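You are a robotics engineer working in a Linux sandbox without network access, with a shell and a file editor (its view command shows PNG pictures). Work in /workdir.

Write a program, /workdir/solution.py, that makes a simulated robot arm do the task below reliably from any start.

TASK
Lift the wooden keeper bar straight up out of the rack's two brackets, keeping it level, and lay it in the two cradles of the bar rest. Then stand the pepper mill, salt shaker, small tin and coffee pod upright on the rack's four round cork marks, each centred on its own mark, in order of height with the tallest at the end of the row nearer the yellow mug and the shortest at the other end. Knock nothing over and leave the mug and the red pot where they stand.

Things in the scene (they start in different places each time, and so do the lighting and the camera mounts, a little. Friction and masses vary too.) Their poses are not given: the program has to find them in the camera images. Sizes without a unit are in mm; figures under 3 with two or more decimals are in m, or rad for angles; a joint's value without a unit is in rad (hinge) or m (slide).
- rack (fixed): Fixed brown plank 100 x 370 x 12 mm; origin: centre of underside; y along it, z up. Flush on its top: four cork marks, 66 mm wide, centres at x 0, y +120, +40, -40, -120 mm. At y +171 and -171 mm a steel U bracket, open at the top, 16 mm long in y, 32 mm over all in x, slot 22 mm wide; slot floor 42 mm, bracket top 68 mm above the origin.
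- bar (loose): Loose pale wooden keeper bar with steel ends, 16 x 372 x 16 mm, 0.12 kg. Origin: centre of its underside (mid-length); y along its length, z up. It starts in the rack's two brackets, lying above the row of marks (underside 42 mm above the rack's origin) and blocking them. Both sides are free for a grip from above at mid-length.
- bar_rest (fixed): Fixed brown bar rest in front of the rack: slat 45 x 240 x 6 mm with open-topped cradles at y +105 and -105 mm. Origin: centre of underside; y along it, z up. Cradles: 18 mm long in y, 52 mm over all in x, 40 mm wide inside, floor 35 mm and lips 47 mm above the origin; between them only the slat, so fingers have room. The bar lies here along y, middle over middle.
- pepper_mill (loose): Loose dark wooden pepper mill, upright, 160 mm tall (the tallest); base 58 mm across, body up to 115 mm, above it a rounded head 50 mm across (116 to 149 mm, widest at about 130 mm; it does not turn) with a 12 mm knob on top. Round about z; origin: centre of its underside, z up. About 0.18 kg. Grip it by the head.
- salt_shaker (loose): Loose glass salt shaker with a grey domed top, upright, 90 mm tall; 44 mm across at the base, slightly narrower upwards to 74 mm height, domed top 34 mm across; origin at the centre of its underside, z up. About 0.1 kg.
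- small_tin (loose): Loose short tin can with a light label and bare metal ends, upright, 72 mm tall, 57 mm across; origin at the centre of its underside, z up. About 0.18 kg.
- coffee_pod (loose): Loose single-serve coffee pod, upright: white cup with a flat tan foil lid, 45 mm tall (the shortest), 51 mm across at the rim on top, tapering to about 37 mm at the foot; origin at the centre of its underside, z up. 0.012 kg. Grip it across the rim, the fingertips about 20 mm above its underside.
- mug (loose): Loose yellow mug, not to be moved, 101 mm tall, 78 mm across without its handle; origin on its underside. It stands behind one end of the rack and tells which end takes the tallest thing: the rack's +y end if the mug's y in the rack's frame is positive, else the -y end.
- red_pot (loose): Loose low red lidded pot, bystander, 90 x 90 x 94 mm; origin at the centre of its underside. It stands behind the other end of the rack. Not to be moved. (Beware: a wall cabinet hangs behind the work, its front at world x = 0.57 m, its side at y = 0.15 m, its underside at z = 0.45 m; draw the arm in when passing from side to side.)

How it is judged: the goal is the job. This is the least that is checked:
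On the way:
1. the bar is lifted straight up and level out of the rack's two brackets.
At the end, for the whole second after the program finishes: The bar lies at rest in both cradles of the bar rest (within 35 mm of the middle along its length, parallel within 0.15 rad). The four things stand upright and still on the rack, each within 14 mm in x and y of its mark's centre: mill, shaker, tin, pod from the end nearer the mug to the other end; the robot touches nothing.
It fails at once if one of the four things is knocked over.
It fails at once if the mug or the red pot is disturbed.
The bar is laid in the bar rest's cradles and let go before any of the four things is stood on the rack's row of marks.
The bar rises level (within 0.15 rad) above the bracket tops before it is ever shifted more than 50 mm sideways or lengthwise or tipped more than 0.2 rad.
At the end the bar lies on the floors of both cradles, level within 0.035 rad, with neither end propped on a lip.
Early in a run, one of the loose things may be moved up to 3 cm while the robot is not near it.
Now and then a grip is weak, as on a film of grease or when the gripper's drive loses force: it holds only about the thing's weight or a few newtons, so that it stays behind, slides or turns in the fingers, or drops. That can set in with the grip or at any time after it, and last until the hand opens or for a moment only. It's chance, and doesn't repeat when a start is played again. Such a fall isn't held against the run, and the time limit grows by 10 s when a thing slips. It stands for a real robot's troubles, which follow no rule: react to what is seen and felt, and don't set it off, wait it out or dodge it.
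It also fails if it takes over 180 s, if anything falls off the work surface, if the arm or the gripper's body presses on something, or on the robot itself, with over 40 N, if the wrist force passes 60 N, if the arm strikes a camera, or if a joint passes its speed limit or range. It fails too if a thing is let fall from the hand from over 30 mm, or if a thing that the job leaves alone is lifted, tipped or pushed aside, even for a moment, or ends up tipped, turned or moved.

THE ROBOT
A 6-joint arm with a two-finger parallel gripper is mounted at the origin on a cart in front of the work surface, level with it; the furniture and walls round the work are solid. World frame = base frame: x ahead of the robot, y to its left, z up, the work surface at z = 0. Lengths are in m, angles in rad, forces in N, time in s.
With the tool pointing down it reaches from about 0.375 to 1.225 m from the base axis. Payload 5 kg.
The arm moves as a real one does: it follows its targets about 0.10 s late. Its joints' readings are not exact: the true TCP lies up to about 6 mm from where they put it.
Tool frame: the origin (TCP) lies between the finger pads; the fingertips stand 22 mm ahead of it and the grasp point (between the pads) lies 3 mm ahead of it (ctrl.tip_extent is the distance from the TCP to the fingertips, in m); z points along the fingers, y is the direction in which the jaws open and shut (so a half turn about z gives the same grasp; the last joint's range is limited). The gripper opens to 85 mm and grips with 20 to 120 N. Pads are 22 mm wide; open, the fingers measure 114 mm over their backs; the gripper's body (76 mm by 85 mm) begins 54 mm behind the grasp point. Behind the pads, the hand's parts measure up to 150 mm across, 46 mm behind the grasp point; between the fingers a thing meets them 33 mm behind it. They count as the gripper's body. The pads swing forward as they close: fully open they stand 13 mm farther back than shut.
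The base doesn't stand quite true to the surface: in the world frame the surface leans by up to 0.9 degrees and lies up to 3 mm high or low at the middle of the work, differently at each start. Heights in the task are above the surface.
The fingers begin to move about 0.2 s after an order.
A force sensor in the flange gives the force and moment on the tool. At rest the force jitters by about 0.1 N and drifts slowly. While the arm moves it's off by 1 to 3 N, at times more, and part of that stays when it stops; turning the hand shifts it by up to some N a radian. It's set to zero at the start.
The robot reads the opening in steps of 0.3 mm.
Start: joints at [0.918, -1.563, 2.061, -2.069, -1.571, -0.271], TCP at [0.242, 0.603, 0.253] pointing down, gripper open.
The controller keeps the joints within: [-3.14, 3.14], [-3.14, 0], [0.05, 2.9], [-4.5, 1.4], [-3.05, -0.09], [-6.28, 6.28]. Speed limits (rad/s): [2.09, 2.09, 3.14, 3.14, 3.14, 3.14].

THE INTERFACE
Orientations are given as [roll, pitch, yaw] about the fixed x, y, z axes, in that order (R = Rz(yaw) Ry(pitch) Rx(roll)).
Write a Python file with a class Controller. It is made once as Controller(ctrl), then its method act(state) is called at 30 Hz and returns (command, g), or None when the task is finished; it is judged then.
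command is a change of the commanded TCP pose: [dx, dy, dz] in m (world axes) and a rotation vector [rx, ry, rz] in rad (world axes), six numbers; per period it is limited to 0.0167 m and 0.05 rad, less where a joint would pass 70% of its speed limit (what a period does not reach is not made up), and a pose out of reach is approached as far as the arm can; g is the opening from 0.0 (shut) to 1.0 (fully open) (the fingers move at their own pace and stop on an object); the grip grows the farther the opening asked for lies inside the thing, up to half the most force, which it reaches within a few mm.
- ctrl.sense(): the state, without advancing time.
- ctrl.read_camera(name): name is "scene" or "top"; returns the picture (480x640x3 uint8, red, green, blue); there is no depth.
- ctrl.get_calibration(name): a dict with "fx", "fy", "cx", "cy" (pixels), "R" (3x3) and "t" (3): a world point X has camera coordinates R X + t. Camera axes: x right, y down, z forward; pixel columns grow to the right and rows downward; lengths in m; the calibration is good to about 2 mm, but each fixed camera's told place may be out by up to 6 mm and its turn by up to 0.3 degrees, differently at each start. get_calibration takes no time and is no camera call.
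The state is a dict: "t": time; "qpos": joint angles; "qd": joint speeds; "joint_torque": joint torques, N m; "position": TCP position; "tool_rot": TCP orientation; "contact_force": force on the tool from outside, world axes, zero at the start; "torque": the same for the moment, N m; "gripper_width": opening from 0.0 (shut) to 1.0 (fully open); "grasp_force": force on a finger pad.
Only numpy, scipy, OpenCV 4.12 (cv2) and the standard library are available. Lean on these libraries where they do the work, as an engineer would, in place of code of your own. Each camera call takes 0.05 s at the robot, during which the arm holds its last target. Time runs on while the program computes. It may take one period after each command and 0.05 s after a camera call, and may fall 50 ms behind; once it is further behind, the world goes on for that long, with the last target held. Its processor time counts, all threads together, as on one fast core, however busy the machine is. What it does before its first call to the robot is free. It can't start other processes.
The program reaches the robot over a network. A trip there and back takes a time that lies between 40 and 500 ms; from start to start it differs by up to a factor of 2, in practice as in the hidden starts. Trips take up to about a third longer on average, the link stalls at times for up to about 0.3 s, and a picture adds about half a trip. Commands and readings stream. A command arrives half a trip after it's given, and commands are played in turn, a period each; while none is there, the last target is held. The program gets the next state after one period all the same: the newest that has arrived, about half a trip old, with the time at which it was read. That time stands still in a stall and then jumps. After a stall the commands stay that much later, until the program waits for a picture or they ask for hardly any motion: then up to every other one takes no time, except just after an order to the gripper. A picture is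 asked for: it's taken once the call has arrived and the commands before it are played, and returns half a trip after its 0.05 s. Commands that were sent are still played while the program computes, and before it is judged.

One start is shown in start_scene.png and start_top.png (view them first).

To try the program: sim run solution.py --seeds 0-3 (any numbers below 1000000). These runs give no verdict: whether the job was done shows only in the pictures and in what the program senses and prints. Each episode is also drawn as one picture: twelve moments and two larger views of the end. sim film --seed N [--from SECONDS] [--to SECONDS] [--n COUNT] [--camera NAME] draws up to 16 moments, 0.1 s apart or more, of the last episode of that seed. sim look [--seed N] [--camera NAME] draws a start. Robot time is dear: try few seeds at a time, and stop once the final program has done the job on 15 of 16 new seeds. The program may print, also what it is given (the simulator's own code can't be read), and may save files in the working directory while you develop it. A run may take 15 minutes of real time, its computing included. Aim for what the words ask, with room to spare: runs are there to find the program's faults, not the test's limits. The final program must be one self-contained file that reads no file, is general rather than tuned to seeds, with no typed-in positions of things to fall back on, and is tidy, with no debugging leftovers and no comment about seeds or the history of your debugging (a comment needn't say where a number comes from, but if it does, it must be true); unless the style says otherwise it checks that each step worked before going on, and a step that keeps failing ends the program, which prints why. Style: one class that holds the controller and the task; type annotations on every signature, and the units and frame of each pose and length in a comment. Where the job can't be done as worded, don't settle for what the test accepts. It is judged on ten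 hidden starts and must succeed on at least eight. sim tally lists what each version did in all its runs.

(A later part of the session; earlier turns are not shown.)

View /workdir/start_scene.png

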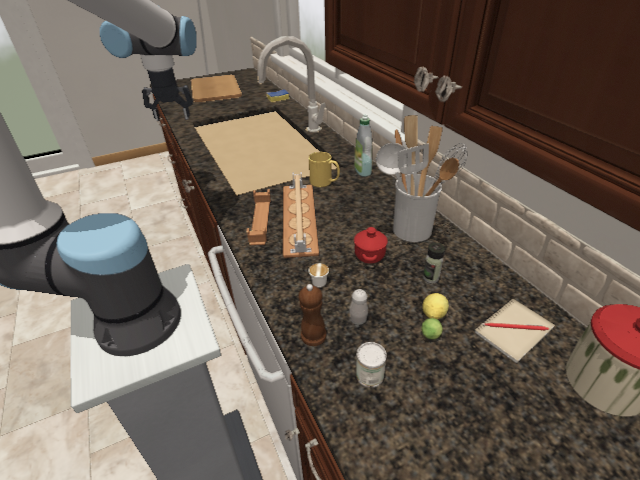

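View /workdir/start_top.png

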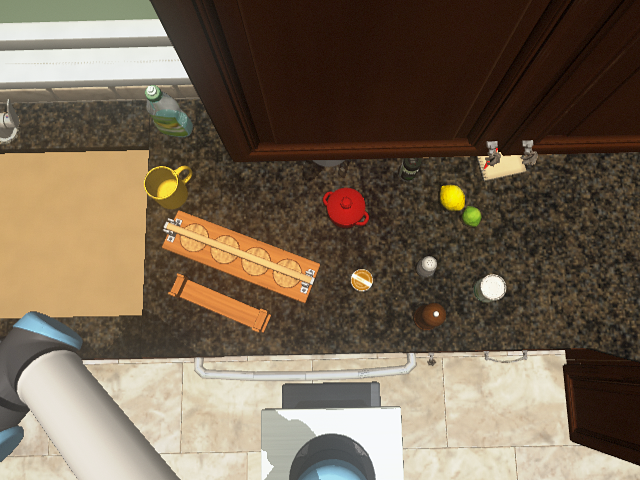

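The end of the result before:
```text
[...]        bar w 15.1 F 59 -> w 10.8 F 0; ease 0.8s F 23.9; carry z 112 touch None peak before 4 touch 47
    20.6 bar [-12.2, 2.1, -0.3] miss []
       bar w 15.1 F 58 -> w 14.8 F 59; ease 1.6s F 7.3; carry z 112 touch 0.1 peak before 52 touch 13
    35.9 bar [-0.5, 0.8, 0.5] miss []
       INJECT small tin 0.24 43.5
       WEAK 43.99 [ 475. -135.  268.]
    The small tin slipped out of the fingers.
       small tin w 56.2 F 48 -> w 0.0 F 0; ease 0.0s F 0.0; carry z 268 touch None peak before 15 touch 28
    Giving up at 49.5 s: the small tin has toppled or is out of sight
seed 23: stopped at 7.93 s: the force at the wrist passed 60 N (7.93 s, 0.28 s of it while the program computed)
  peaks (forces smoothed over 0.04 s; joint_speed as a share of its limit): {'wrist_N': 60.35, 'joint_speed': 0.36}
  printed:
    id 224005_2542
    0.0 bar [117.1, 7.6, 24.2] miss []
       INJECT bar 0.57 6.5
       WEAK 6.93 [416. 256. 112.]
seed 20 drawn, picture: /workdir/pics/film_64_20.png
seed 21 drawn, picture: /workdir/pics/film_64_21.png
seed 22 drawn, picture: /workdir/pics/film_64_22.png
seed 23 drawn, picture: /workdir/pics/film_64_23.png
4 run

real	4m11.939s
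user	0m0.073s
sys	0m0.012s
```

```bash
cd /workdir; python3 -c "
import pickle,cv2,numpy as np
T=[]
for i,k in (('224004_2539',3),('224004_2539',-1),('224005_2540',2),('224005_2540',4),('224004_2541',2),('224004_2541',-1)):
  P=pickle.load(open(f'logs/{i}.pkl','rb'))
  T.append(cv2.resize(P[k][0][150:350,110:490,::-1],None,fx=2.5,fy=2.5,interpolation=cv2.INTER_CUBIC))
cv2.imwrite('v.png',np.vstack([np.hstack(T[i:i+2]) for i in (0,2,4)]))"; awk '$2>6.4&&NR%2==0' logs/224005_2542.log;  awk '$2>26.5&&$2<28.6&&NR%2==0' logs/224004_2541.log
```

View /workdir/v.png

```text
 0.53 [ 244.7  599.6  252.3 -381.7] [-2.5  3.6  1.1] [-0.  -0.2  0.1] g85.00 w85.07 F0.0
 0.60 [ 250.5  591.1  249.7 -381.4] [-8.3 12.2  3.6] [ 0.  -0.2  0.1] g85.00 w85.07 F0.0
 0.67 [ 259.7  577.7  245.8 -381. ] [-17.5  25.5   7.6] [-0.2 -0.1 -0.1] g85.00 w85.07 F0.0
 0.73 [ 272.2  559.4  240.4 -380.4] [-29.5  43.1  12.8] [-1.2  1.2  0.5] g85.00 w85.07 F0.0
 0.79 [ 287.2  537.6  233.9 -379.7] [-42.7  62.4  18.6] [-0.8  1.9  0.5] g85.00 w85.07 F0.0
 0.83 [ 302.2  515.7  227.4 -379. ] [-55.4  80.9  24. ] [-2.1  2.3  0.6] g85.00 w85.07 F0.0
 0.93 [ 317.2  493.8  221.  -378.4] [-61.3  89.7  26.6] [-1.9  2.3  0.4] g85.00 w85.07 F0.0
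 0.99 [ 332.3  471.9  214.5 -377.7] [-66.1  97.   28.8] [-1.7  3.3  0.1] g85.00 w85.07 F0.0
 1.07 [ 347.3  450.   208.  -377. ] [-66.   97.1  28.9] [-1.4  0.4  1.2] g85.00 w85.07 F0.0
 1.12 [ 362.3  428.1  201.5 -376.3] [-70.1 103.2  30.6] [-0.3  0.6 -0. ] g85.00 w85.07 F0.0
 1.20 [ 377.3  406.2  195.1 -375.6] [-66.5  97.9  29. ] [-0.8  1.1 -0.8] g85.00 w85.07 F0.0
 1.26 [ 392.3  384.4  188.6 -374.9] [-68.4 100.7  29.8] [-0.3  0.5  1. ] g85.00 w85.07 F0.0
 1.32 [ 407.3  362.5  182.1 -374.2] [-70.3 103.4  30.6] [-0.1  0.7  0.8] g85.00 w85.07 F0.0
 1.38 [ 422.3  340.6  175.6 -373.6] [-70.3 103.5  30.6] [ 0.3  0.6 -0.1] g85.00 w85.07 F0.0
 1.46 [ 437.3  318.7  169.1 -372.9] [-68.4 100.7  29.8] [-0.6 -0.8  0.7] g85.00 w85.07 F0.0
 1.52 [ 452.3  296.8  162.7 -372.2] [-68.4 100.8  29.8] [0.8 0.1 0.7] g85.00 w85.07 F0.0
 1.59 [ 467.4  274.9  156.2 -371.5] [-68.4 100.8  29.8] [-0.5 -0.8  1. ] g85.00 w85.07 F0.0
 1.67 [ 481.5  254.2  150.1 -370.8] [-65.7  96.9  28.6] [-1.2  0.2  0.5] g85.00 w85.07 F0.0
 1.73 [ 492.4  238.4  145.4 -370.3] [-63.5  93.5  27.6] [-1.2 -0.2  1.1] g85.00 w85.07 F0.0
 1.78 [ 499.9  227.5  142.2 -370. ] [-57.8  85.3  25.2] [ 0.1  0.3 -0.2] g85.00 w85.07 F0.0
 1.85 [ 504.   221.4  140.4 -369.8] [-47.   69.6  20.5] [-1.  -0.6 -0.8] g85.00 w85.07 F0.0
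 1.93 [ 504.9  220.2  140.  -369.8] [-31.6  46.9  13.8] [-0.2  0.1 -1.2] g85.00 w85.07 F0.0
 1.98 [ 504.9  220.2  140.  -369.8] [-22.1  33.    9.7] [ 0.6 -1.9 -0.6] g85.00 w85.07 F0.0
 2.06 [ 504.9  220.2  140.  -369.8] [-10.1  15.1   4.4] [ 0.3 -0.5 -0.5] g85.00 w85.07 F0.0
 2.12 [ 504.9  220.2  140.  -369.8] [-4.   6.   1.8] [-0.1 -1.2 -0.6] g85.00 w85.07 F0.0
 2.19 [ 504.9  220.2  140.  -369.8] [-1.2  1.7  0.5] [-0.3 -0.7  0.2] g85.00 w85.07 F0.0
 2.26 [ 504.6  221.5  140.  -370. ] [ 0.  -1.   0.1] [-0.2  0.7 -0.2] g45.00 w85.07 F0.0
 2.61 [ 503.7  225.5  140.  -370.5] [ 1.2 -5.4 -0. ] [-0.2  0.6 -0.2] g45.00 w85.07 F0.0
 2.67 [ 503.7  225.5  135.3 -370.5] [ 1.2 -5.4  4.7] [-0.2  0.8 -0.1] g45.00 w85.07 F0.0
 2.75 [ 503.7  225.5  124.4 -370.5] [ 1.2 -5.1 15.6] [ 0.4 -0.5  0.2] g45.00 w85.07 F0.0
 2.81 [ 503.7  225.5  108.7 -370.5] [ 0.8 -3.6 31.3] [-0.3  0.1 -0.1] g45.00 w85.07 F0.0
 2.88 [ 503.7  225.5   93.1 -370.5] [ 0.4 -1.4 46.7] [0.  0.5 0.4] g45.00 w85.07 F0.0
 2.94 [ 503.7  225.5   77.5 -370.5] [ 0.3 -0.4 60.6] [0.1 0.8 1.8] g45.00 w79.49 F0.0
 3.01 [ 503.7  225.5   63.4 -370.5] [ 0.5 -0.  68.7] [-0.1  0.5  2.5] g45.00 w70.62 F0.0
 3.08 [ 503.7  225.5   55.6 -370.5] [ 0.6  0.1 63.4] [1.  0.3 1.7] g45.00 w60.11 F0.0
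 3.14 [ 503.7  225.5   54.  -370.5] [ 0.5  0.1 52.1] [-1.3  0.2  0.1] g45.00 w51.24 F0.0
 3.22 [ 503.7  225.5   54.  -370.5] [ 0.3  0.1 34.7] [0.6 0.9 0.2] g45.00 w45.00 F0.0
 3.27 [ 503.7  225.5   54.  -370.5] [ 0.2  0.  21.5] [-0.6 -0.  -0.9] g45.00 w45.00 F0.0
 3.35 [ 503.7  225.5   54.  -370.5] [-0.2 -0.1  8.3] [-0.6  1.5 -1.1] g45.00 w45.00 F0.0
 3.39 [ 503.7  225.5   54.  -370.5] [-0.3 -0.1  3.9] [-0.   0.9 -1.2] g45.00 w45.00 F0.0
 3.48 [ 503.7  225.5   54.  -370.5] [-0.3 -0.1  0.4] [-0.2  1.1  0.4] g45.00 w45.00 F0.0
 3.53 [ 503.7  225.5   54.  -370.5] [-0.2 -0.   0. ] [-0.6  0.7  0.7] g45.00 w45.00 F0.0
 3.60 [ 503.7  225.5   54.  -370.5] [-0.1 -0.  -0. ] [-0.7  0.7  0.6] g31.00 w45.00 F0.0
 3.67 [ 503.7  225.5   54.  -370.5] [-0. -0. -0.] [-0.6  0.4  0.6] g28.50 w45.00 F0.0
 3.73 [ 503.7  225.5   54.  -370.5] [-0. -0. -0.] [-0.5  0.4  0.7] g26.00 w45.00 F0.0
 3.80 [ 503.7  225.5   54.  -370.5] [ 0. -0. -0.] [-0.8  0.4  0.9] g23.50 w45.00 F0.0
 3.88 [ 503.7  225.5   54.  -370.5] [-0. -0. -0.] [-0.8  0.4  0.7] g21.00 w45.00 F0.0
 3.92 [ 503.7  225.5   54.  -370.5] [ 0. -0. -0.] [-0.4  0.4  0.4] g21.00 w45.00 F0.0
 4.02 [ 503.7  225.5   54.  -370.5] [ 0. -0. -0.] [-0.8  0.4  0.6] g21.00 w39.09 F0.0
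 4.08 [ 503.7  225.5   54.  -370.5] [ 0. -0. -0.] [-0.5  0.3  0.8] g21.00 w29.23 F0.0
 4.12 [ 503.7  225.5   54.  -370.5] [-0. -0. -0.] [-0.5  0.4  0.9] g21.00 w26.60 F0.0
 4.21 [ 503.7  225.5   54.  -370.5] [ 0. -0.  0.] [-0.8  0.6  0.6] g21.00 w22.99 F0.0
 4.28 [ 503.7  225.5   54.  -370.5] [-0. -0. -0.] [-0.8  0.5  0.5] g21.00 w21.02 F0.0
 4.33 [ 503.7  225.5   54.  -370.5] [ 0. -0. -0.] [-0.5  0.4  0.8] g21.00 w21.02 F0.0
 4.40 [ 503.7  225.5   54.  -370.5] [-0. -0. -0.] [-0.8  0.7  0.5] g19.75 w21.02 F0.0
 4.46 [ 503.7  225.5   54.  -370.5] [ 0. -0.  0.] [-0.6  0.5  0.7] g17.25 w21.02 F0.0
 4.54 [ 503.7  225.5   54.  -370.5] [ 0. -0. -0.] [-0.6  0.2  1. ] g14.75 w21.02 F0.0
 4.62 [ 503.7  225.5   54.  -370.5] [ 0. -0. -0.] [-0.7  0.4  0.6] g12.25 w21.02 F0.0
 4.67 [ 503.7  225.5   54.  -370.5] [ 0. -0.  0.] [-0.5  0.7  0.6] g11.00 w21.02 F0.0
 4.74 [ 503.7  225.5   54.  -370.5] [-0. -0. -0.] [-0.6  0.8  0.7] g11.00 w21.02 F0.0
 4.81 [ 503.7  225.5   54.  -370.5] [ 0. -0. -0.] [-0.6  0.4  1. ] g11.00 w20.36 F0.0
 4.88 [ 503.7  225.5   54.  -370.5] [ 0. -0.  0.] [ 0.7 -0.4  1.1] g11.00 w18.06 F0.4
 4.95 [ 503.7  225.5   54.  -370.5] [ 0. -0.  0.] [-1.5  0.1  6.9] g11.00 w15.44 F28.0
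 4.98 [ 503.7  225.5   54.  -370.5] [0.1 0.  0.1] [-0.4  0.9  3.8] g11.00 w15.11 F58.4
 5.08 [ 503.7  225.5   54.  -370.5] [0.2 0.  0.1] [-1.1  0.7  3.4] g11.00 w15.11 F58.4
carry 6.48 [ 452.6  243.   112.  -381.1] [ 47.2 -16.1  -0.1] [ 1.4  0.3 -1.6] g11.00 w15.11 F58.4
carry 6.54 [ 434.8  249.1  112.  -384.9] [ 59.8 -20.4  -0. ] [ 0.5 -0.5 -1.5] g11.00 w15.11 F58.4
carry 6.60 [ 420.2  254.1  112.  -387.9] [ 67.1 -22.9   0. ] [ 1.2 -1.2 -1.2] g11.00 w15.11 F58.4
carry 6.67 [ 408.6  258.1  112.  -390.3] [ 65.8 -22.4   0. ] [ 1.1 -0.6 -0.5] g11.00 w15.11 F58.4
carry 6.74 [ 400.1  261.   112.  -392.1] [ 59.5 -20.2   0. ] [ 2.6  0.2 -0.8] g11.00 w15.11 F58.4
carry 6.80 [ 394.7  262.8  112.  -393.2] [ 50.4 -17.1   0. ] [ 0.5 -0.3 -0.4] g11.00 w15.11 F58.4
carry 6.88 [ 392.3  263.6  112.  -393.7] [ 35.1 -11.9  -0.1] [-1.3  1.2 -1.2] g11.00 w15.11 F58.4
carry 6.93 [ 392.3  263.6  109.7 -393.7] [23.6 -8.   2.2] [-0.1  0.3  0.3] g11.00 w17.41 F0.0
carry 7.01 [ 392.3  263.6  104.2 -393.7] [12.3 -4.2  7.7] [-1.5  0.8  0.3] g11.00 w20.04 F0.0
carry 7.06 [ 392.3  263.6   95.7 -393.7] [ 6.9 -2.4 16.2] [-0.4  1.  -0.2] g11.00 w20.04 F0.0
carry 7.06 [ 392.3  263.6   85.6 -393.7] [ 6.9 -2.4 26.3] [-0.4  1.  -0.2] g11.00 w20.04 F0.0
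carry 7.06 [ 392.3  263.6   78.7 -393.7] [ 6.9 -2.4 33.3] [-0.4  1.  -0.2] g11.00 w20.04 F0.0
carry 7.06 [ 392.3  263.6   74.8 -393.7] [ 6.9 -2.4 37.2] [-0.4  1.  -0.2] g11.00 w20.04 F0.0
ease 7.33 [ 392.3  263.6   74.  -393.7] [-0.1 -0.  33.6] [ 0.5 -0.1  0. ] g10.64 w10.84 F0.0
ease 7.42 [ 392.3  263.6   74.  -393.7] [ 0.  0. 33.] [0.5 0.2 1.3] g10.64 w10.84 F0.0
ease 7.47 [ 392.3  263.6   74.  -393.7] [ 0.3  0.1 30. ] [0.7 0.8 1.6] g10.64 w10.84 F0.0
ease 7.53 [ 392.3  263.6   74.  -393.7] [ 0.3  0.1 23.8] [0.2 0.3 0.6] g10.64 w10.84 F0.0
ease 7.62 [ 392.3  263.6   74.  -393.7] [ 0.1  0.  13. ] [0.9 0.8 0.3] g10.64 w10.84 F0.0
ease 7.67 [ 392.3  263.6   74.  -393.7] [ 0.  -0.   6.9] [0.4 0.3 0.3] g10.64 w10.84 F0.0
ease 7.73 [ 392.3  263.6   74.  -393.7] [-0.2 -0.1  2.7] [-4.5 -0.3 18. ] g10.64 w10.84 F11.0
ease 7.82 [ 392.3  263.6   74.  -393.7] [1.9 0.3 2.2] [-11.   -6.2  57.1] g10.64 w11.17 F28.6
carry 26.51 [ 363.6  236.4   52.  -279.3] [ 0.2  0.  -4.3] [ 3.6 -0.8 -2.2] g11.00 w15.11 F58.4
carry 26.58 [ 363.6  236.4   52.  -279.3] [ 0.2 -0.  -2.4] [ 2.5 -1.4 -1.9] g11.00 w15.11 F58.5
carry 26.65 [ 363.6  236.4   52.  -279.3] [ 0.2 -0.  -0.8] [ 1.7 -1.  -1.2] g11.00 w15.11 F58.5
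carry 26.72 [ 363.6  236.4   54.2 -279.3] [ 0.2 -0.  -2.4] [ 1.7 -1.  -1.1] g11.00 w15.11 F58.5
carry 26.77 [ 363.6  236.4   59.4 -279.3] [ 0.2 -0.  -7.4] [ 2.1 -0.7 -1.6] g11.00 w15.11 F58.5
carry 26.82 [ 363.6  236.4   67.6 -279.3] [  0.2  -0.  -15.5] [ 2.3 -1.1 -1.8] g11.00 w15.11 F58.5
carry 26.91 [ 363.6  236.4   78.7 -279.3] [  0.2  -0.  -26.6] [ 2.5 -0.7 -1.8] g11.00 w15.11 F58.5
carry 26.96 [ 363.6  236.4   91.3 -279.3] [  0.2  -0.  -38.8] [ 2.5 -1.4 -2.6] g11.00 w15.11 F58.5
carry 27.04 [ 363.6  236.4  100.9 -279.3] [  0.1  -0.1 -45.6] [ 2.1 -1.2 -2.7] g11.00 w15.11 F58.5
carry 27.10 [ 363.6  236.4  107.6 -279.3] [  0.1  -0.1 -49.3] [ 2.8 -0.8 -3.5] g11.00 w14.78 F58.5
carry 27.17 [ 363.6  236.4  111.3 -279.3] [ -0.2  -0.1 -47.6] [-0.2  0.4 -2.3] g11.00 w14.78 F58.7
carry 27.25 [ 364.2  236.1  112.  -279.2] [ -0.9   0.2 -36.7] [-0.5 -0.1 -1.8] g11.00 w14.78 F58.7
carry 27.31 [ 367.4  234.5  112.  -279. ] [ -3.9   1.9 -26.7] [ 0.7 -0.1 -1.3] g11.00 w14.78 F58.7
carry 27.36 [ 371.9  232.2  112.  -278.8] [ -8.3   4.2 -18.6] [ 0.1 -0.7 -0.6] g11.00 w14.78 F58.7
carry 27.42 [ 373.9  231.3  112.  -278.6] [-10.1   5.2 -10.9] [-0.6 -0.5 -0.1] g11.00 w14.78 F58.7
carry 27.47 [ 373.9  231.3  109.7 -278.6] [-10.1   5.2  -3.6] [-0.5 -0.7 -0.6] g11.00 w14.78 F58.7
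carry 27.58 [ 373.9  231.3  104.2 -278.6] [-9.4  4.8  7.1] [-1.  -0.1 -0.9] g11.00 w14.78 F58.7
carry 27.63 [ 373.9  231.3   95.7 -278.6] [-7.8  3.9 16. ] [-0.7 -0.  -1.6] g11.00 w14.78 F58.7
carry 27.69 [ 373.9  231.3   85.6 -278.6] [-4.8  2.4 26.2] [-0.1 -0.  -0.6] g11.00 w14.78 F58.7
carry 27.76 [ 373.9  231.3   78.7 -278.6] [-1.8  0.9 33.3] [ 0.  -0.4 -1.1] g11.00 w14.78 F58.7
carry 27.82 [ 373.9  231.3   74.8 -278.6] [-0.4  0.3 36.1] [-0.1 -0.1 -0.9] g11.00 w14.78 F58.7
ease 27.88 [ 373.9  231.3   74.  -278.6] [-0.   0.1 34.6] [ 0.  -1.2  0.1] g15.17 w14.78 F58.7
ease 27.98 [ 373.9  231.3   74.  -278.6] [ 0.2  0.1 24. ] [-0.3 -1.  -0.4] g15.17 w14.78 F58.7
ease 28.04 [ 373.9  231.3   74.  -278.6] [ 0.1  0.  16.2] [-0.8 -0.3 -1.7] g15.17 w14.78 F58.7
ease 28.11 [ 373.9  231.3   74.  -278.6] [-0.1 -0.   8.3] [-0.2  0.2 -1. ] g15.17 w14.78 F58.7
ease 28.17 [ 373.9  231.3   74.  -278.6] [-0.2 -0.1  3.6] [-0.6 -0.6 -1.6] g15.17 w14.78 F58.7
ease 28.23 [ 373.9  231.3   74.  -278.6] [-0.3 -0.1  0.9] [ 0.1 -0.8 -0.4] g15.17 w14.78 F58.7
ease 28.31 [ 373.9  231.3   74.  -278.6] [-0.2 -0.1  0.1] [ 0.1 -1.1 -0.8] g15.17 w14.78 F58.7
ease 28.37 [ 373.9  231.3   74.  -278.6] [-0.2 -0.  -0.1] [-0.  -0.8 -0.9] g15.17 w15.11 F58.1
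ease 28.45 [ 373.9  231.3   74.  -278.6] [-0.1 -0.  -0.1] [ 0.  -0.8 -0.9] g15.17 w15.44 F36.5
ease 28.52 [ 373.9  231.3   74.  -278.6] [-0.1 -0.  -0.1] [-0.3 -0.8 -0.4] g15.17 w15.44 F36.5
ease 28.57 [ 373.9  231.3   74.  -278.6] [-0.1 -0.  -0.1] [-0.4 -1.  -0.5] g15.17 w15.44 F36.5
```

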